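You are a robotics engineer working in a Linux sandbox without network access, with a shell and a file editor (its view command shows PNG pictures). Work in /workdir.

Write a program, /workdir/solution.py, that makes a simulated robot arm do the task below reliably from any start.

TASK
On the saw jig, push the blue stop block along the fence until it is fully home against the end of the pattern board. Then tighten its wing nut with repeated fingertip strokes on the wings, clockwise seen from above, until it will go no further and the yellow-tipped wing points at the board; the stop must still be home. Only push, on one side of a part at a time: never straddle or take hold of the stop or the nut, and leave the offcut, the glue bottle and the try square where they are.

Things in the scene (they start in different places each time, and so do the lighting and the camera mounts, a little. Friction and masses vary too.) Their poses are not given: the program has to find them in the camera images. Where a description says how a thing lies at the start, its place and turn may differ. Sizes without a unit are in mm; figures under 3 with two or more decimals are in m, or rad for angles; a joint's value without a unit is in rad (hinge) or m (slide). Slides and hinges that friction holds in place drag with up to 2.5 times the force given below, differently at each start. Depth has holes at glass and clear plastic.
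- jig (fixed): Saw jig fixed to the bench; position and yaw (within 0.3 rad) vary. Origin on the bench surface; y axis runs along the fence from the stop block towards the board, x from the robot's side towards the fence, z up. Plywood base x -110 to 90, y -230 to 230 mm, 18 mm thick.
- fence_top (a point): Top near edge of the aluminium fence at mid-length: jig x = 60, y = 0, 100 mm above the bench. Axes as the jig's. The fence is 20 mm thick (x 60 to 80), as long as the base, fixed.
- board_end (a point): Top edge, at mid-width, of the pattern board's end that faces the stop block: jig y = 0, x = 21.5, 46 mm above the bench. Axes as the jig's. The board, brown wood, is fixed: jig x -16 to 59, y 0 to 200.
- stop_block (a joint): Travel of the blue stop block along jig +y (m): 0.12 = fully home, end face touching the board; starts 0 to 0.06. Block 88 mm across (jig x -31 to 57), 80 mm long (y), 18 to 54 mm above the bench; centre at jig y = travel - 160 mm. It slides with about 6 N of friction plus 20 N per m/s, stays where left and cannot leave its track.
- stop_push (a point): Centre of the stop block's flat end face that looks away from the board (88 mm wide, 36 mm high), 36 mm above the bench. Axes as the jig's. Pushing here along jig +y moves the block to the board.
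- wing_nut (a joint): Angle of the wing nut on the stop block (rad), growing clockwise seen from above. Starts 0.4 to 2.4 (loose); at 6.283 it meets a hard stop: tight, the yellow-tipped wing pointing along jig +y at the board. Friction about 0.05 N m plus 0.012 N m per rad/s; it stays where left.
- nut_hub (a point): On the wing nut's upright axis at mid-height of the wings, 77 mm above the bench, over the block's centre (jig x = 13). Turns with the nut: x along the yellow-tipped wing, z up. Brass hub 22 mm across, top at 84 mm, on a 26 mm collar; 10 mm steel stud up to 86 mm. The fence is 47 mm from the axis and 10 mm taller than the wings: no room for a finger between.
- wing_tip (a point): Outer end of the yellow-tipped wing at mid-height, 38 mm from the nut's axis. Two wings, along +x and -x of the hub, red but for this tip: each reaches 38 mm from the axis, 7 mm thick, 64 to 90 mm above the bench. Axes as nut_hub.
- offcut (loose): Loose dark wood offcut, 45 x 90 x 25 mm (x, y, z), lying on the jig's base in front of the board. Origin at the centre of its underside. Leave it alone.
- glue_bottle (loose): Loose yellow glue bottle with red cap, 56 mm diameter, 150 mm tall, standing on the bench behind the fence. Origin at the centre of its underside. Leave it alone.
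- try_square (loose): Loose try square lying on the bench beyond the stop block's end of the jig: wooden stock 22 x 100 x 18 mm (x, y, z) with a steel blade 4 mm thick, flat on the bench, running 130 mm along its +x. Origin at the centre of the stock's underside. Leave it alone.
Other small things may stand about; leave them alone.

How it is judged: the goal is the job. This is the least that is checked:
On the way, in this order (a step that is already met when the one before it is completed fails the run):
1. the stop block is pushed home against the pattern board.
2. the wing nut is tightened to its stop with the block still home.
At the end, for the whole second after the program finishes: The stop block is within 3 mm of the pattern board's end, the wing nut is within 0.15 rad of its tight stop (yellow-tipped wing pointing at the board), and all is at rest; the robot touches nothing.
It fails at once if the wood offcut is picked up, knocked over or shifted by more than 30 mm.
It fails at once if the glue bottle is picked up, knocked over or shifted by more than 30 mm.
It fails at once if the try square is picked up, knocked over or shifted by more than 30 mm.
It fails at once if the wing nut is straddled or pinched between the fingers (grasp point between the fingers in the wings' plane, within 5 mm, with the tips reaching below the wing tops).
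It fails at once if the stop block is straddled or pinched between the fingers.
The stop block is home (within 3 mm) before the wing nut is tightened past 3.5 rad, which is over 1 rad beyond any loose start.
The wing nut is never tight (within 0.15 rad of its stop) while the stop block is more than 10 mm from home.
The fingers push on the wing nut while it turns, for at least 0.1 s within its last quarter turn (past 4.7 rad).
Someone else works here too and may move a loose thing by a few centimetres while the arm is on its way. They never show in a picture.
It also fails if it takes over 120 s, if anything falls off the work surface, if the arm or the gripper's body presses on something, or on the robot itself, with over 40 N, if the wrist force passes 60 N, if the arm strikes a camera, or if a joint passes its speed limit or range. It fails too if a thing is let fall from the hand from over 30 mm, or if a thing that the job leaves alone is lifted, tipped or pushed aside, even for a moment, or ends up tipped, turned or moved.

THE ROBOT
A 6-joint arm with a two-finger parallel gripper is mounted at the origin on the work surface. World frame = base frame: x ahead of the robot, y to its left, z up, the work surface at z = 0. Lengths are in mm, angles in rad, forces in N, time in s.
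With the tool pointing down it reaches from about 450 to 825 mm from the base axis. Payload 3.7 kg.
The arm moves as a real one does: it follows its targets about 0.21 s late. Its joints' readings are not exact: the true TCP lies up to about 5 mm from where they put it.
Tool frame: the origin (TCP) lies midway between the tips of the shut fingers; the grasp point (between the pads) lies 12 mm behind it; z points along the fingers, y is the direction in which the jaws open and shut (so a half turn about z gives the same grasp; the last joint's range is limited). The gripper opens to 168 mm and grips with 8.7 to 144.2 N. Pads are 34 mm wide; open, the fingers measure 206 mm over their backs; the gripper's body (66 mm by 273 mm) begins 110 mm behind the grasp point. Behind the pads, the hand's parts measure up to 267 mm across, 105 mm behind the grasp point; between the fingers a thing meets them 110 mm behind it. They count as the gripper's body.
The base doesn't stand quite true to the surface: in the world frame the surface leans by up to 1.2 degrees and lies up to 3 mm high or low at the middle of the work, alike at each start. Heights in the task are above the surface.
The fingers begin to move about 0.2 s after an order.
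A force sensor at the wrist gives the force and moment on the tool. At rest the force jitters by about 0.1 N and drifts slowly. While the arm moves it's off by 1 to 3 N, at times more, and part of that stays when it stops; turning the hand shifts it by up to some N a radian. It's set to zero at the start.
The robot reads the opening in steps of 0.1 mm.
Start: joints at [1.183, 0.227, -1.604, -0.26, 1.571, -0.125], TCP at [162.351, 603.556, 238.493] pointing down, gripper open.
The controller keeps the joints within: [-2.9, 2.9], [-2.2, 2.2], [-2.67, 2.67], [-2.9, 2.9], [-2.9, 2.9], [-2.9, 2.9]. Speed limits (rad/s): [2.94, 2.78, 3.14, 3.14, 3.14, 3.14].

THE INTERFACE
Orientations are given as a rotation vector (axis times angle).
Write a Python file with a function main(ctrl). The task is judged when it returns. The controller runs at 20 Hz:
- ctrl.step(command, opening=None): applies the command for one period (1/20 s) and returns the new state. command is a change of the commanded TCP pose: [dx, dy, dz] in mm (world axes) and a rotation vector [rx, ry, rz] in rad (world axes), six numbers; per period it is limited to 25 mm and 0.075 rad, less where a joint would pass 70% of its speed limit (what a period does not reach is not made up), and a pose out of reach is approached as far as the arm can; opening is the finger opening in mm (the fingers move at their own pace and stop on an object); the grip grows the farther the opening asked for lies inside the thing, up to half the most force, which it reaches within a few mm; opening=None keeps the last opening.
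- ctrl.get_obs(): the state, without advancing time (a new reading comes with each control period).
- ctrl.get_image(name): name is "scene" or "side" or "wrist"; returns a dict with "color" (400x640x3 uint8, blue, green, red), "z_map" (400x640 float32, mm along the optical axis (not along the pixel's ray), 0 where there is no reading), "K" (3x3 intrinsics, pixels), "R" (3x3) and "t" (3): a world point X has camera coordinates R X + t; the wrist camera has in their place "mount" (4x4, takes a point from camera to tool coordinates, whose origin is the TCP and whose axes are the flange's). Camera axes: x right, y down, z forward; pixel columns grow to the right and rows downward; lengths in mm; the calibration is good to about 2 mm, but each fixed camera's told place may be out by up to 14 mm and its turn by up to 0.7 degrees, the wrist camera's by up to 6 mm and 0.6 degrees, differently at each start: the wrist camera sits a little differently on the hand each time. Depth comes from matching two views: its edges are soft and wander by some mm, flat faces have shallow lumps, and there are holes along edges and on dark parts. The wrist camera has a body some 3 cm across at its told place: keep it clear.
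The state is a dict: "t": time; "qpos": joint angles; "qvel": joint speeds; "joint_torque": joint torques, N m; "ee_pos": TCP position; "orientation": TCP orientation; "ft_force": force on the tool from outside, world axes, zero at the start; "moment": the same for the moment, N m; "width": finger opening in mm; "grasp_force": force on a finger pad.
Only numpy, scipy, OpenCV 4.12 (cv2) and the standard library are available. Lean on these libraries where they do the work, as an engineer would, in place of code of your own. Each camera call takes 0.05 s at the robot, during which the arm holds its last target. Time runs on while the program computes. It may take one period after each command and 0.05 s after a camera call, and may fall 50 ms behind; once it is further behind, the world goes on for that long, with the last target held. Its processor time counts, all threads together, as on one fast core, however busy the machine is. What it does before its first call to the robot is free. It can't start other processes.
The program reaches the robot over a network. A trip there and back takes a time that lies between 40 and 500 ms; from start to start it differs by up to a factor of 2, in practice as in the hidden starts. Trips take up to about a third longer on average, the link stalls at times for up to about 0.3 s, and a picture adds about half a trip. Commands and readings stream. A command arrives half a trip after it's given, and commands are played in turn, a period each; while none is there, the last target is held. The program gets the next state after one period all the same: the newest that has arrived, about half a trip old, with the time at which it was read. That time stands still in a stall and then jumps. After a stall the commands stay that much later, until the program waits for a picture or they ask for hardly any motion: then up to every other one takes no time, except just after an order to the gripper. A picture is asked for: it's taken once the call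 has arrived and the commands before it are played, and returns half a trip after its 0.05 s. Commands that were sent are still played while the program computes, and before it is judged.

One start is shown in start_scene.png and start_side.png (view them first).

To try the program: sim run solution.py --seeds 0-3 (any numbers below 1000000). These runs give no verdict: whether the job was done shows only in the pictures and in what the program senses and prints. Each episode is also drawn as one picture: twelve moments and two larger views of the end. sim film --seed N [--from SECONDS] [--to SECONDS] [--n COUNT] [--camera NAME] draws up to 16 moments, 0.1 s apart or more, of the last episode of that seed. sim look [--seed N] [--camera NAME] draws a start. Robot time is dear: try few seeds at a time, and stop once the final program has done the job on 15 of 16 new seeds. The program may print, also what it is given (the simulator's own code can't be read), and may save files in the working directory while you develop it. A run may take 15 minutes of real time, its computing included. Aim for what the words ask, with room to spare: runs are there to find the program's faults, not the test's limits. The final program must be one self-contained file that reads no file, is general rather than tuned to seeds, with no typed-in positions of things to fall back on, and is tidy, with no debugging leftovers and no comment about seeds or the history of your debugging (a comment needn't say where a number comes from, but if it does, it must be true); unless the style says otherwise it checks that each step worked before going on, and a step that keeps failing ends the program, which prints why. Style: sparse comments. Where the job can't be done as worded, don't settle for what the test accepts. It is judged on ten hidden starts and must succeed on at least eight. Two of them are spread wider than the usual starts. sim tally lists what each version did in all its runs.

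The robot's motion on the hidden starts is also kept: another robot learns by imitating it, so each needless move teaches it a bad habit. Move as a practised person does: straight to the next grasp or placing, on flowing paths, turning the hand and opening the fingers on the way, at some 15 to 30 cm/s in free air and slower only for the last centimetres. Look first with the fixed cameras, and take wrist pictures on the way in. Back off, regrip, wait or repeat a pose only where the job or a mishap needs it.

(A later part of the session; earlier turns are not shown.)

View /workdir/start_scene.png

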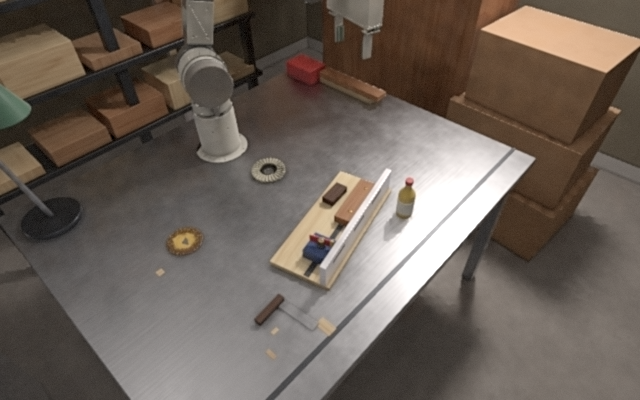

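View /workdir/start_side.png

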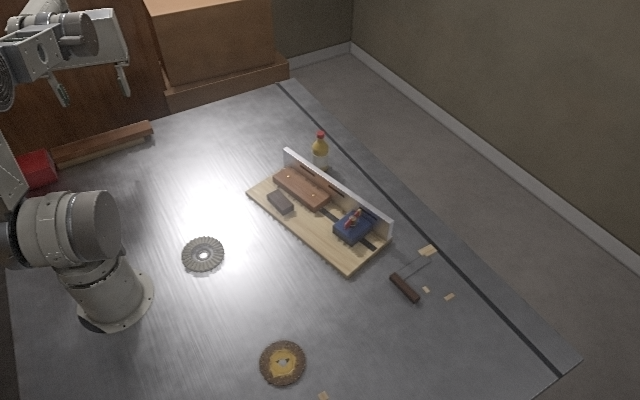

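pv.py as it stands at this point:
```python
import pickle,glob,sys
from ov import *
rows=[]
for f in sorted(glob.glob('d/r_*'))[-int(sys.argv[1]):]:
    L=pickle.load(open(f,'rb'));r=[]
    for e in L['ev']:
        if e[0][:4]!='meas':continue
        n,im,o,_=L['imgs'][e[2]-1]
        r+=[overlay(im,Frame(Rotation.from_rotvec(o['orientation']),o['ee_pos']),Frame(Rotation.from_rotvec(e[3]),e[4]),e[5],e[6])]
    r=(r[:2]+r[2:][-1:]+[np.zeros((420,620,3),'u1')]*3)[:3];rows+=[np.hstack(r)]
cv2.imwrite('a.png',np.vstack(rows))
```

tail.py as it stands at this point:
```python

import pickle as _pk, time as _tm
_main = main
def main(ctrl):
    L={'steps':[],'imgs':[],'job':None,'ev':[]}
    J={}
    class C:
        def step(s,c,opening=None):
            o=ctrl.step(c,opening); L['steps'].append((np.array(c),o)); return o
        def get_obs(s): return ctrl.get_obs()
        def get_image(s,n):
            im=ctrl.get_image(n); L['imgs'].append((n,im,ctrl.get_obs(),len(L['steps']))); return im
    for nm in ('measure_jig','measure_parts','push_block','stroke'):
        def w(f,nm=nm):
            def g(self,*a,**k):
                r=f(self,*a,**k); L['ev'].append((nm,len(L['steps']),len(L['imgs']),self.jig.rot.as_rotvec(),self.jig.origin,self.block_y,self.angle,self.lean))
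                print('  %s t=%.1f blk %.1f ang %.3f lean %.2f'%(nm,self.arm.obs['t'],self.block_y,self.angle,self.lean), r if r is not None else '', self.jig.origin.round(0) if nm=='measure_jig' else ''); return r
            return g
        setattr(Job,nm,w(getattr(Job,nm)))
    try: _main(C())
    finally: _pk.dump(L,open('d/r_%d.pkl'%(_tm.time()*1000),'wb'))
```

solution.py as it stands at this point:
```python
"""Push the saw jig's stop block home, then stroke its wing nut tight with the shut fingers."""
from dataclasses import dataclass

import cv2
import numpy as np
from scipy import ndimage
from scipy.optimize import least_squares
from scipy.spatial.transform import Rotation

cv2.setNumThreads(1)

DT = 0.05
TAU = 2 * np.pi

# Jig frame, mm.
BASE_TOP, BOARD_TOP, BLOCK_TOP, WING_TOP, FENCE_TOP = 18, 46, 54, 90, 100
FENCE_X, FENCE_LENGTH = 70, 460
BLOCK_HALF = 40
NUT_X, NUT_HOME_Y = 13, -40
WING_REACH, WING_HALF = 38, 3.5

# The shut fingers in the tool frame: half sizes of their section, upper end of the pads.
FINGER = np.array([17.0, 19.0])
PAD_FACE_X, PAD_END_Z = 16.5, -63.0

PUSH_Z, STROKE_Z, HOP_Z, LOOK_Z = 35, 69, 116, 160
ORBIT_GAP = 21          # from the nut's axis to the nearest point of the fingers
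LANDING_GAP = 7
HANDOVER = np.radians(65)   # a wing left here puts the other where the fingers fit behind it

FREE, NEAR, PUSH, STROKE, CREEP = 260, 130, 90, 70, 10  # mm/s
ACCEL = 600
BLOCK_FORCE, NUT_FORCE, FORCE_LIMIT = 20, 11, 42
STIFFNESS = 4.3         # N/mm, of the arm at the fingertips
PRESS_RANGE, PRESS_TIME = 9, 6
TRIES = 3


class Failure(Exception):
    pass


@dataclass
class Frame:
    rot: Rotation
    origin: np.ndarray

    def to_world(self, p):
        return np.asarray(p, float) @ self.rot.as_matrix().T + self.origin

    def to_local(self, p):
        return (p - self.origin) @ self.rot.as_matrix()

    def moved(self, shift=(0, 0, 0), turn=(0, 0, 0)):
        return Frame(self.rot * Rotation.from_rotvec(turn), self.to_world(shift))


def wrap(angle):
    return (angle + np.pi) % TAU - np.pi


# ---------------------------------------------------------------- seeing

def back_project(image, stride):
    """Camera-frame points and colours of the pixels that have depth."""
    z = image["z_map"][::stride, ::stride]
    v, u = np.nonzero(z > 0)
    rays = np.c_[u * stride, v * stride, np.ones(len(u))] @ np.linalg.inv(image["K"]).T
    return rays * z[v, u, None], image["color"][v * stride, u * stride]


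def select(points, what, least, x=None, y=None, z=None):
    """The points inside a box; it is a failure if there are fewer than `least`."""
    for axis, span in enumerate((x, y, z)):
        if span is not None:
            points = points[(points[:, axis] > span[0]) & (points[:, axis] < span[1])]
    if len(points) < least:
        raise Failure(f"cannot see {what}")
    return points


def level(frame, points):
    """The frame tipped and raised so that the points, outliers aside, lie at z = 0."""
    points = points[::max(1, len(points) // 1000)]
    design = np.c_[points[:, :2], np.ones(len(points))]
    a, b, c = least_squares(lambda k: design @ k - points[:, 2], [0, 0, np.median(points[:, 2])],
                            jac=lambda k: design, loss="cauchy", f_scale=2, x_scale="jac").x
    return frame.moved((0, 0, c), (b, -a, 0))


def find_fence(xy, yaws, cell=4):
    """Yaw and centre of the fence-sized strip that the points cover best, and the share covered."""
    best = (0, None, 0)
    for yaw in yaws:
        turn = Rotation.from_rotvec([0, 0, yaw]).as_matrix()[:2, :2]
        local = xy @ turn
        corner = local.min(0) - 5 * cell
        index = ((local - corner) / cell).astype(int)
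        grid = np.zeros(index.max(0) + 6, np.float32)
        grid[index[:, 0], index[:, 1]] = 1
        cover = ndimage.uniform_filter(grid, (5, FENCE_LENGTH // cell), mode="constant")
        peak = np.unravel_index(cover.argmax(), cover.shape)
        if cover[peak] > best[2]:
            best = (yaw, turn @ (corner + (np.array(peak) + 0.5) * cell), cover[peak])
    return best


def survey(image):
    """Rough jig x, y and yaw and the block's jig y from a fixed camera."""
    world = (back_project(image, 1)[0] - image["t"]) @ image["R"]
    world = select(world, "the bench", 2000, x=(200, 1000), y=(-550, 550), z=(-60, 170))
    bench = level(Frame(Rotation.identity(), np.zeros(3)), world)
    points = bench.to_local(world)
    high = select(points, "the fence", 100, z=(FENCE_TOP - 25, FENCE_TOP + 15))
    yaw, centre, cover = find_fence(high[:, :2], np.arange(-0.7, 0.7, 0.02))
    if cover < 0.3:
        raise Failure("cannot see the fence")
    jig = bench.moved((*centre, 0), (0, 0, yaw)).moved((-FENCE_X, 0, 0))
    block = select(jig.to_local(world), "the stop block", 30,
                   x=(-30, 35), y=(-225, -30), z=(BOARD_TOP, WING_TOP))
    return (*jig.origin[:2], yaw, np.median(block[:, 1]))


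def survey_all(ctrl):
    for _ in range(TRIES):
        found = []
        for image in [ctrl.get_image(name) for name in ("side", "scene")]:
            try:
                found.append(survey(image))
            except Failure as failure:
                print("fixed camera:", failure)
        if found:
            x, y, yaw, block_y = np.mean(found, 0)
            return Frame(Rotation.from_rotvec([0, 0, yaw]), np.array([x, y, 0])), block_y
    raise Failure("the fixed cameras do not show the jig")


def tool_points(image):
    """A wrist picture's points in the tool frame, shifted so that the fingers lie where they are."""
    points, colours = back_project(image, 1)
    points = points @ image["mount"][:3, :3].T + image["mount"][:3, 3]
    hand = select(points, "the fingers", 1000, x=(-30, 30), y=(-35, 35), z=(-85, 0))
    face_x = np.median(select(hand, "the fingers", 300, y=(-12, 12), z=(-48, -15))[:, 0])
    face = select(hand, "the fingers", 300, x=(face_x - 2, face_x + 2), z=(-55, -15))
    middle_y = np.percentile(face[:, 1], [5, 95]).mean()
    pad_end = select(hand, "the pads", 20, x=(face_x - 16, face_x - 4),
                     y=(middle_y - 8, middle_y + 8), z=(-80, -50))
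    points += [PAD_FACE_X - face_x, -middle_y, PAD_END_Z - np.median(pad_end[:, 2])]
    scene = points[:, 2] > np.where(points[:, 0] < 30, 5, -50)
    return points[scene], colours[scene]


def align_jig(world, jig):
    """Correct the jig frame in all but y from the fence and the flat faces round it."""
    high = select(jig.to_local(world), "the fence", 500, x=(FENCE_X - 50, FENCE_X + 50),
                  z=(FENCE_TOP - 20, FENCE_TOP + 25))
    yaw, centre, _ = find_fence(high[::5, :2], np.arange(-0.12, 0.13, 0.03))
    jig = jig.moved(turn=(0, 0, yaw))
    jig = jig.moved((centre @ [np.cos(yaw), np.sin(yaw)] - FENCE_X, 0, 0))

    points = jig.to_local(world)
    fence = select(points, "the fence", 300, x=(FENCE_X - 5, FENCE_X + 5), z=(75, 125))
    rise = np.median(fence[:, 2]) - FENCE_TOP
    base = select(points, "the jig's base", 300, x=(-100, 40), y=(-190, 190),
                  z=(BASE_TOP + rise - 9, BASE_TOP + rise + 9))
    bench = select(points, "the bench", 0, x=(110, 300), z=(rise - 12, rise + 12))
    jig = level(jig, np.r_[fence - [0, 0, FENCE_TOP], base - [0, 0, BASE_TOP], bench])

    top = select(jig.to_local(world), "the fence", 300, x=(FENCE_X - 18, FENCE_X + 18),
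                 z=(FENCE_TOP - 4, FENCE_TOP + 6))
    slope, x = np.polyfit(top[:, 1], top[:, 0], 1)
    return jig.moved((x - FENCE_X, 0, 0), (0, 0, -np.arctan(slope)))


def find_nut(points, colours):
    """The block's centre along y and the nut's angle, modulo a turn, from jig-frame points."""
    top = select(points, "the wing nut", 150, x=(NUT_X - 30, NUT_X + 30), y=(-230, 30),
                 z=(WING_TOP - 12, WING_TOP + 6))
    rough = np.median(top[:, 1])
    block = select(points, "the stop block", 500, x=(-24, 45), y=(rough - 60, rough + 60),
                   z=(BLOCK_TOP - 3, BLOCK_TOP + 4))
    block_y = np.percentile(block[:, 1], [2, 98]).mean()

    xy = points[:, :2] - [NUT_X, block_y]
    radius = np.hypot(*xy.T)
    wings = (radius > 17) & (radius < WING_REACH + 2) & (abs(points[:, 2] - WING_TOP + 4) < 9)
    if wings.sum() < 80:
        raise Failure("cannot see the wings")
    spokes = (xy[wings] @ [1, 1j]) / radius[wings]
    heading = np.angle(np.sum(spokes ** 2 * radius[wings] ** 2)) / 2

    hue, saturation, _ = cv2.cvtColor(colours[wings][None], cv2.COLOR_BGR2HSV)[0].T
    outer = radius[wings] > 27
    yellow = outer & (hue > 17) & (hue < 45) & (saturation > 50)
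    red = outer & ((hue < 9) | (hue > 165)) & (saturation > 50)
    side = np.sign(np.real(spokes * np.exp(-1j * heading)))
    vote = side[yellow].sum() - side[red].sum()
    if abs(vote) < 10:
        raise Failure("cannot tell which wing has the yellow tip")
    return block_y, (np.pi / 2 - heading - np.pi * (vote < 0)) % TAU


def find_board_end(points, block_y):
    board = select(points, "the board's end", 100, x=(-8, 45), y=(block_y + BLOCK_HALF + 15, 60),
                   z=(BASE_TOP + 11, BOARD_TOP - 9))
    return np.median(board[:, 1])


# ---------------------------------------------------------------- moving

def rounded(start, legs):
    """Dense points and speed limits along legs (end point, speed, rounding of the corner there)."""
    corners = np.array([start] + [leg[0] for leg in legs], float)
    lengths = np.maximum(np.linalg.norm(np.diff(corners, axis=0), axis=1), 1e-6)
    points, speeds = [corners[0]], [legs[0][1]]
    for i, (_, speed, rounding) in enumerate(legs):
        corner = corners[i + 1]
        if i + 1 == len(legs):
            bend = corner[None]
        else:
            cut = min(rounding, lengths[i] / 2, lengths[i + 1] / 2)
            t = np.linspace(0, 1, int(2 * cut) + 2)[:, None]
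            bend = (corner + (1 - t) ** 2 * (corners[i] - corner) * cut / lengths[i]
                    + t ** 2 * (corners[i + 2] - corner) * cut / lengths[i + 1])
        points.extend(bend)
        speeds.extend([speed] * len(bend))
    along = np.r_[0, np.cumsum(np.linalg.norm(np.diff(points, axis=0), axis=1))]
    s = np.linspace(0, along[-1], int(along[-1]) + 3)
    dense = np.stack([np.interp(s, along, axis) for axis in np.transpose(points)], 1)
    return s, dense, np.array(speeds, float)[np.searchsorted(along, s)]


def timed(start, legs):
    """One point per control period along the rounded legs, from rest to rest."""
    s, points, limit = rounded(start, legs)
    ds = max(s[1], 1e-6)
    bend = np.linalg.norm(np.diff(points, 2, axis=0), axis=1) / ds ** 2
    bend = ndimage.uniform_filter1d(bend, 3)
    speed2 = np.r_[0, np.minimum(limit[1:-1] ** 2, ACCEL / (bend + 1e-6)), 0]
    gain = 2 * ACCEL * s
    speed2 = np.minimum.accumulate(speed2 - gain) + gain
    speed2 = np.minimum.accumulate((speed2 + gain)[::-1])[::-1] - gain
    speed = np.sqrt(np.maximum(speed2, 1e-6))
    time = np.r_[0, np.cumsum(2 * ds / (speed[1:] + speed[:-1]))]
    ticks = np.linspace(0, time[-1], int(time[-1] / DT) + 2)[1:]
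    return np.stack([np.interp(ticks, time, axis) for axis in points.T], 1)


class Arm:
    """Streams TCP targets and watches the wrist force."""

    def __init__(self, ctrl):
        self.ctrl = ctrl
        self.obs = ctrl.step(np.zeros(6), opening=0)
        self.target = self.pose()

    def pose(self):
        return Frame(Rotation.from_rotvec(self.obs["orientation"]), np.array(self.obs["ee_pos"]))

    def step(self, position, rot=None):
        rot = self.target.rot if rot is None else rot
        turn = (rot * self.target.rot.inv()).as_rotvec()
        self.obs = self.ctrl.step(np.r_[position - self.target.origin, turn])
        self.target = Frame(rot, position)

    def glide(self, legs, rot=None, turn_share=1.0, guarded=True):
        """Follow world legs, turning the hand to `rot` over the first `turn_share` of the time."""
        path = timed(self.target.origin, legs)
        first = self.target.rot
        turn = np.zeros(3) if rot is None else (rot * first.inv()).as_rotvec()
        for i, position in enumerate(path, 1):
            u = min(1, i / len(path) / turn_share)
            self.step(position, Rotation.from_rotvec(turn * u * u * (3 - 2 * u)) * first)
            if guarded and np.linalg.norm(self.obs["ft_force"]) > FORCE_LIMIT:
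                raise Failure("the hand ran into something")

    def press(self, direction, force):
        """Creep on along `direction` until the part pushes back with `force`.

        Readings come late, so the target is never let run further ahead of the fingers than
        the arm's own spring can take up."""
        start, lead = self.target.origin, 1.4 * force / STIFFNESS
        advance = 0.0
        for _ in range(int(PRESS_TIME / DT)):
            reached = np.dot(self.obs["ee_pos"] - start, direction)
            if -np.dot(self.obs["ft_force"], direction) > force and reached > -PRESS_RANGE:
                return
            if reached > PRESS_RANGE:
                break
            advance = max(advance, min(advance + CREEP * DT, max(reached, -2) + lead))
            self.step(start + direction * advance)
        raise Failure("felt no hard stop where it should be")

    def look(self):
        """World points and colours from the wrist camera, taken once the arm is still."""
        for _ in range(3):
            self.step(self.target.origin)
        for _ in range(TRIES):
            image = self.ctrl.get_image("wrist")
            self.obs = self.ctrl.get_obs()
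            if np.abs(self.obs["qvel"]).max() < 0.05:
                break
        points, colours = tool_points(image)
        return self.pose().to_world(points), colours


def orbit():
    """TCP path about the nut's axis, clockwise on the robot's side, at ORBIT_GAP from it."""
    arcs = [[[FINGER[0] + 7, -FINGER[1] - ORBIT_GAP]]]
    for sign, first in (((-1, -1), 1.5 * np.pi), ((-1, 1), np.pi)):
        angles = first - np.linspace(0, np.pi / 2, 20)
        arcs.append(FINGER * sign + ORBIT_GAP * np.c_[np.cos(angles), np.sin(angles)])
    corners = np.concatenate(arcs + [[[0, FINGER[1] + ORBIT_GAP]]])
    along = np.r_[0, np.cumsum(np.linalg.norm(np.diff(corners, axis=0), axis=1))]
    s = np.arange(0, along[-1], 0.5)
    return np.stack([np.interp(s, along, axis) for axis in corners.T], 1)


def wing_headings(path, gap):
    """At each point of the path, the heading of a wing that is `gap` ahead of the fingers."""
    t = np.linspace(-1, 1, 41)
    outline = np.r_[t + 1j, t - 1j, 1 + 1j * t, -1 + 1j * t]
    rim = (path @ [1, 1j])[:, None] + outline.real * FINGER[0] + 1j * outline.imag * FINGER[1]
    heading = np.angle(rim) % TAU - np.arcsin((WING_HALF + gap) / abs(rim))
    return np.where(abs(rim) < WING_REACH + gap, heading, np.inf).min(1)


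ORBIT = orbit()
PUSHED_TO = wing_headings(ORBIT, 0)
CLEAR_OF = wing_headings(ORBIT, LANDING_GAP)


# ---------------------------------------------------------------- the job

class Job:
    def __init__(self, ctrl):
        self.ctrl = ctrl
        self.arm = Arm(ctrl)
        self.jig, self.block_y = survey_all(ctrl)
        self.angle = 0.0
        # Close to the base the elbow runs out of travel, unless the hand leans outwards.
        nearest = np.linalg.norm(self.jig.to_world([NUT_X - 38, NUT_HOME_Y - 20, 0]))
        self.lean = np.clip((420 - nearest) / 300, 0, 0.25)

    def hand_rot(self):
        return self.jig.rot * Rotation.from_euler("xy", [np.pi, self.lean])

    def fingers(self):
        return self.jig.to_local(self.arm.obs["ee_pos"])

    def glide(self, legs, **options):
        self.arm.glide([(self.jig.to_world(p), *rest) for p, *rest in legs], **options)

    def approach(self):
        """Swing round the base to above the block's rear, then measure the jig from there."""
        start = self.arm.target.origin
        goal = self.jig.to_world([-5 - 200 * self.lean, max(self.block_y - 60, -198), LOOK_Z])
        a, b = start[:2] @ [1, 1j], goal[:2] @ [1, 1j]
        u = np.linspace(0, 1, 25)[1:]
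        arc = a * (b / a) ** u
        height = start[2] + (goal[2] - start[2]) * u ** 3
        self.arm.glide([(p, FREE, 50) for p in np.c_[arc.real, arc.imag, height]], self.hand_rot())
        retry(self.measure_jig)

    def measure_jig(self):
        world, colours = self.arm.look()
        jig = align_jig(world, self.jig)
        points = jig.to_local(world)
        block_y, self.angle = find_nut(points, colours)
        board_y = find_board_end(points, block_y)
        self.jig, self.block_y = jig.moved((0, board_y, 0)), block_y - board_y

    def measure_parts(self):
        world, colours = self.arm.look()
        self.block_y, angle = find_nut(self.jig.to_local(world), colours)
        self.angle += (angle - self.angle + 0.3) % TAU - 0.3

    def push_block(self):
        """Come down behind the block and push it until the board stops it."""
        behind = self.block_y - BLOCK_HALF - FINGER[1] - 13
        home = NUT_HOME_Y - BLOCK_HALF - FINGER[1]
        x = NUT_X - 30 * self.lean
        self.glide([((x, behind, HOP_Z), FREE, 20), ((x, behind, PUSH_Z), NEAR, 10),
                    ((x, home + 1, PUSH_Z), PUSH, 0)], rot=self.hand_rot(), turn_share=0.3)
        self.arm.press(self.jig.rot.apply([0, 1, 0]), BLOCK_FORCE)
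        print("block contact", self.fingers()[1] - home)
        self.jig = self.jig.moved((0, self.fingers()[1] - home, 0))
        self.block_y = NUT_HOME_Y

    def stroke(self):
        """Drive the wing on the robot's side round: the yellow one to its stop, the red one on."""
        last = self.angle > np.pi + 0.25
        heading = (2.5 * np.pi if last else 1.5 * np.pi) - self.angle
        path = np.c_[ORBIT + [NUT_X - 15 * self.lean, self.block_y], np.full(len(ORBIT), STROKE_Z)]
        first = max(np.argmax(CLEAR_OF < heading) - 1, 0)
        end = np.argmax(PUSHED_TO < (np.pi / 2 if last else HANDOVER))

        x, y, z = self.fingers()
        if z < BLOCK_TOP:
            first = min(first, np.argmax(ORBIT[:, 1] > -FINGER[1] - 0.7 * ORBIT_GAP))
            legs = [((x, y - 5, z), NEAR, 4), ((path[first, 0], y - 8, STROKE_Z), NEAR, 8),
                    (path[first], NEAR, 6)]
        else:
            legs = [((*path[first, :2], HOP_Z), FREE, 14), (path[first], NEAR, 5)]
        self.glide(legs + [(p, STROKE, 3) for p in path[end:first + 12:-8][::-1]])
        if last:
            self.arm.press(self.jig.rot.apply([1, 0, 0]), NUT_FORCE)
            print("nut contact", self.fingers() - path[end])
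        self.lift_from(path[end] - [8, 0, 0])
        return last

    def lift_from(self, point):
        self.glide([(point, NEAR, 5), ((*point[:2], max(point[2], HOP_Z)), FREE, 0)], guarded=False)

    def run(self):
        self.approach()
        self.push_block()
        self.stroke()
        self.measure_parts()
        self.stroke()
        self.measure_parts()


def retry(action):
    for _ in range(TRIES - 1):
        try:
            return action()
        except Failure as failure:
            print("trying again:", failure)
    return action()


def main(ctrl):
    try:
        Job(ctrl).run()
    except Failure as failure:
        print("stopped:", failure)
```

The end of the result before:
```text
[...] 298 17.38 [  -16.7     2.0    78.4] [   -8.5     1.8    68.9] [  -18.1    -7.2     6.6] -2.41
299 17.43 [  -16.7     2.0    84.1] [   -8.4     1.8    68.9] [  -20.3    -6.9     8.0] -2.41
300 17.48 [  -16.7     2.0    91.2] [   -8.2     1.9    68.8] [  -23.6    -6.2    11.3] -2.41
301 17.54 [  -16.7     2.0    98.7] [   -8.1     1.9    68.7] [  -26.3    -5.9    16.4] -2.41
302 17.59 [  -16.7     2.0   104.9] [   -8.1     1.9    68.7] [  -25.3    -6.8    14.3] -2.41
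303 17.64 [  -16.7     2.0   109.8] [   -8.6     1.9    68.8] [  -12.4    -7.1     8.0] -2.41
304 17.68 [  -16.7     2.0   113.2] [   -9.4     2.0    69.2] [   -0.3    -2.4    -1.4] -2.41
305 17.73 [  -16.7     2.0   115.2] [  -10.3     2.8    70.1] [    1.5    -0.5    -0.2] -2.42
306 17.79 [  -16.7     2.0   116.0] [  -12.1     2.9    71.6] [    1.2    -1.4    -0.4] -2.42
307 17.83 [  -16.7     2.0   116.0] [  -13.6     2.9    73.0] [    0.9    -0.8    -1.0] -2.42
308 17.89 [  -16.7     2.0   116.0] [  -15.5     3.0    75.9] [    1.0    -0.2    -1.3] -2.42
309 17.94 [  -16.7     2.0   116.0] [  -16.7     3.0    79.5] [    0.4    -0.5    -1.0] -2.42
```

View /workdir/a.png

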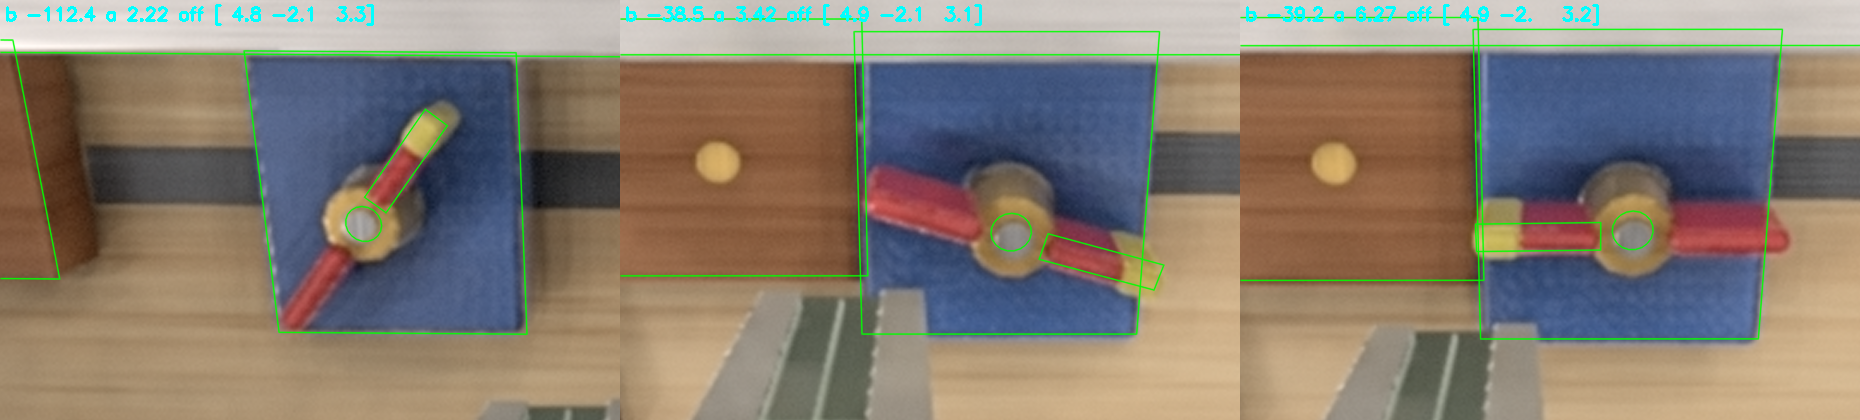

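```bash
cd /workdir; python3 - <<'E'
s=open('solution.py').read()
a=s.index("    def press(");b=s.index("    def look(")
s=s[:a]+'''    def press(self, direction, force, lead):
        """Creep on along `direction` until the fingers stall against `force`.

        Readings come late, so the target is kept within about `lead` of the fingers:
        the arm is springy, and that bounds the force whatever the delay."""
        start, advance, history = self.target.origin, 0.0, []
        for i in range(int(PRESS_TIME / DT)):
            now, reached = self.obs["t"], np.dot(self.obs["ee_pos"] - start, direction)
            history.append((now, reached))
            stalled = any(now - t > 0.08 and reached - r < 0.3 for t, r in history[-8:])
            if stalled and -np.dot(self.force(), direction) > force and reached > -PRESS_RANGE:
                return
            if reached > PRESS_RANGE:
                break
            allowed = max(reached, -2) + lead + 0.5 * DT * i
            advance = max(advance, min(advance + CREEP * DT, allowed))
            self.step(start + direction * advance)
        raise Failure("felt no hard stop where it should be")

'''+s[b:]
s=s.replace('''        self.target = self.pose()

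''','''        self.target = self.pose()
        self.force_zero = np.zeros(3)

''',1).replace('''    def step(self, position''','''    def force(self):
        return self.obs["ft_force"] - self.force_zero

    def step(self, position''').replace('np.linalg.norm(self.obs["ft_force"])','np.linalg.norm(self.force())')
s=s.replace('''        points, colours = tool_points(image)
        return self''','''        self.force_zero = np.array(self.obs["ft_force"])
        points, colours = tool_points(image)
        return self''')
a=s.index("    def push_block(");b=s.index("def retry(")
s=s[:a]+'''    def block_is_home(self):
        return self.block_y > NUT_HOME_Y - 2.5

    def push_block(self):
        """Come down behind the block and push it until the board stops it."""
        behind = self.block_y - BLOCK_HALF - FINGER[1] - 13
        home = NUT_HOME_Y - BLOCK_HALF - FINGER[1]
        x = NUT_X - 30 * self.lean
        self.glide([((x, behind, HOP_Z), FREE, 20), ((x, behind, PUSH_Z), NEAR, 10),
                    ((x, home + 1, PUSH_Z), PUSH, 0)], rot=self.hand_rot(), turn_share=0.3)
        self.arm.press(self.jig.rot.apply([0, 1, 0]), BLOCK_FORCE, BLOCK_LEAD)
        # The touch places the jig along the fence better than the camera did.
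        self.jig = self.jig.moved((0, self.fingers()[1] - home, 0))
        self.block_y = NUT_HOME_Y

    def stroke(self):
        """Drive the wing on the robot's side round; True if it was pressed against the stop."""
        last = self.angle > np.pi + 0.25
        heading = (2.5 * np.pi if last else 1.5 * np.pi) - self.angle
        path = np.c_[ORBIT + [NUT_X - 15 * self.lean, self.block_y], np.full(len(ORBIT), STROKE_Z)]
        entry = landing = max(np.argmax(CLEAR_OF < heading) - 1, 0)
        end = np.argmax(PUSHED_TO < (np.pi / 2 if last else HANDOVER))

        x, y, z = self.fingers()
        if z < BLOCK_TOP:
            # From behind the block the fingers rise and come in sideways.
            entry = min(landing, np.argmax(ORBIT[:, 1] > -FINGER[1] - 0.7 * ORBIT_GAP))
            legs = [((x, y - 5, z), NEAR, 4), ((path[entry, 0], y - 8, STROKE_Z), NEAR, 8)]
        else:
            legs = [((*path[entry, :2], HOP_Z), FREE, 14)]
        legs.append((path[entry], NEAR, 5))
        for i in range(end, min(entry + 12, end - 1), -8)[::-1]:
            legs.append((path[i], NEAR if i < landing else STROKE, 3))
        self.glide(legs)
        if last:
            self.arm.press(self.jig.rot.apply([1, 0, 0]), NUT_FORCE, NUT_LEAD)
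        self.lift_from(path[end] - [9, 0, 0])
        return last

    def lift_from(self, point):
        self.glide([(point, NEAR, 5), ((*point[:2], max(point[2], HOP_Z)), FREE, 0)], guarded=False)

    def back_off(self):
        push = self.jig.rot.inv().apply(self.arm.force())
        self.lift_from(self.fingers() + 5 * push / max(np.linalg.norm(push), 5))

    def run(self):
        self.approach()
        for _ in range(2 + TRIES):
            pressed = False
            try:
                if not self.block_is_home():
                    self.push_block()
                pressed = self.stroke()
            except Failure as failure:
                print("backing off:", failure)
                self.back_off()
            retry(self.measure_parts)
            if pressed and self.block_is_home() and abs(self.angle - TAU) < 0.1:
                print("done: the stop is home and the wing nut is tight")
                return
        raise Failure(f"the stop is {NUT_HOME_Y - self.block_y:.1f} mm from home and the nut "
                      f"{TAU - self.angle:.2f} rad from tight after repeated tries")


'''+s[b:]
a=s.index("BLOCK_FORCE, NUT");b=s.index("PRESS_RANGE, PRESS_TIME =")
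s=s[:a]+"BLOCK_FORCE, NUT_FORCE, FORCE_LIMIT = 19, 10, 42   # N\nBLOCK_LEAD, NUT_LEAD = 4.8, 2.0   # mm of the arm's spring that give a little over those forces\n"+s[b:]
s=s.replace("radians(65)","radians(56)").replace("260, 130, 90, 70, 10","260, 150, 90, 75, 10")
open('solution.py','w').write(s)
t=open('tail.py').read()
t=t.replace("    try: _main","""    _p=Arm.press
    def press(self,d,*a):
        s=self.target.origin;n=len(L['steps'])
        try: return _p(self,d,*a)
        finally: print('  press: at %.1f, %d steps'%(np.dot(self.obs['ee_pos']-s,d),len(L['steps'])-n),self.force().round(0))
    Arm.press=press
    try: _main""")
open('tail.py','w').write(t)
E
cat solution.py tail.py > dbg.py; sim run dbg.py --seeds 1-4; python3 pv.py 4
```

View /workdir/a.png

```text
seed 1: ran (23.25 s, 0.22 s of it while the program computed)
  peaks (forces smoothed over 0.04 s; joint_speed as a share of its limit): {'wrist_N': 45.54, 'joint_speed': 0.16}
  printed:
      measure_jig t=6.7 blk -142.6 ang 1.243 lean 0.00  [589.  68.   1.]
      press: at 1.4, 41 steps [ 12. -17. -14.]
      push_block t=11.2 blk -40.0 ang 1.243 lean 0.00  
      stroke t=14.4 blk -40.0 ang 1.243 lean 0.00 False 
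      measure_parts t=15.4 blk -39.1 ang 3.584 lean 0.00  
      press: at -0.1, 29 steps [-13.  -4.   4.]
      stroke t=20.6 blk -39.1 ang 3.584 lean 0.00 True 
      measure_parts t=21.6 blk -39.1 ang 6.275 lean 0.00  
    done: the stop is home and the wing nut is tight
seed 2: stopped at 32.61 s: the force at the wrist passed 60 N (32.61 s, 0.16 s of it while the program computed)
  peaks (forces smoothed over 0.04 s; joint_speed as a share of its limit): {'wrist_N': 66.41, 'joint_speed': 0.22}
  printed:
      measure_jig t=6.2 blk -125.3 ang 1.850 lean 0.00  [470.  35.  -0.]
      press: at 3.1, 51 steps [-17. -16.  13.]
      push_block t=11.0 blk -40.0 ang 1.850 lean 0.00  
      stroke t=14.0 blk -40.0 ang 1.850 lean 0.00 False 
      measure_parts t=14.9 blk -31.9 ang 6.773 lean 0.00  
      press: at 9.1, 53 steps [0. 0. 0.]
    backing off: felt no hard stop where it should be
      measure_parts t=20.0 blk -29.7 ang 6.732 lean 0.00  
      press: at 9.0, 53 steps [-0.  0.  1.]
    backing off: felt no hard stop where it should be
      measure_parts t=24.9 blk -39.6 ang 9.945 lean 0.00  
      press: at -2.0, 17 steps [-33.  -0.  25.]
      stroke t=29.6 blk -39.6 ang 9.945 lean 0.00 True 
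      measure_parts t=30.6 blk -40.1 ang 12.564 lean 0.00  
seed 3: ran (20.75 s, 0.2 s of it while the program computed)
  peaks (forces smoothed over 0.04 s; joint_speed as a share of its limit): {'wrist_N': 37.06, 'joint_speed': 0.2}
  printed:
      measure_jig t=5.5 blk -156.1 ang 1.259 lean 0.00  [446. 123.   1.]
      press: at 0.1, 30 steps [ -4. -20.  -1.]
      push_block t=9.7 blk -40.0 ang 1.259 lean 0.00  
      stroke t=12.9 blk -40.0 ang 1.259 lean 0.00 False 
      measure_parts t=13.7 blk -38.8 ang 3.593 lean 0.00  
      press: at -0.8, 20 steps [-11.  -6.   2.]
      stroke t=18.4 blk -38.8 ang 3.593 lean 0.00 True 
      measure_parts t=19.2 blk -39.0 ang 6.274 lean 0.00  
    done: the stop is home and the wing nut is tight
seed 4: ran (24.05 s, 0.25 s of it while the program computed)
  peaks (forces smoothed over 0.04 s; joint_speed as a share of its limit): {'wrist_N': 44.7, 'joint_speed': 0.19}
  printed:
      measure_jig t=6.0 blk -124.0 ang 1.156 lean 0.00  [617. 166.  -1.]
      press: at 4.7, 43 steps [-20. -14.  12.]
      push_block t=10.4 blk -40.0 ang 1.156 lean 0.00  
    backing off: the hand ran into something
      measure_parts t=12.7 blk -40.7 ang 1.150 lean 0.00  
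      stroke t=16.0 blk -40.7 ang 1.150 lean 0.00 False 
      measure_parts t=16.9 blk -39.5 ang 3.651 lean 0.00  
      press: at -1.5, 17 steps [-22.  -4.  12.]
      stroke t=21.5 blk -39.5 ang 3.651 lean 0.00 True 
      measure_parts t=22.5 blk -40.0 ang 6.248 lean 0.00  
    done: the stop is home and the wing nut is tight
seed 1 drawn, picture: /workdir/pics/film_11_1.png
seed 2 drawn, picture: /workdir/pics/film_11_2.png
seed 3 drawn, picture: /workdir/pics/film_11_3.png
seed 4 drawn, picture: /workdir/pics/film_11_4.png
4 run
```

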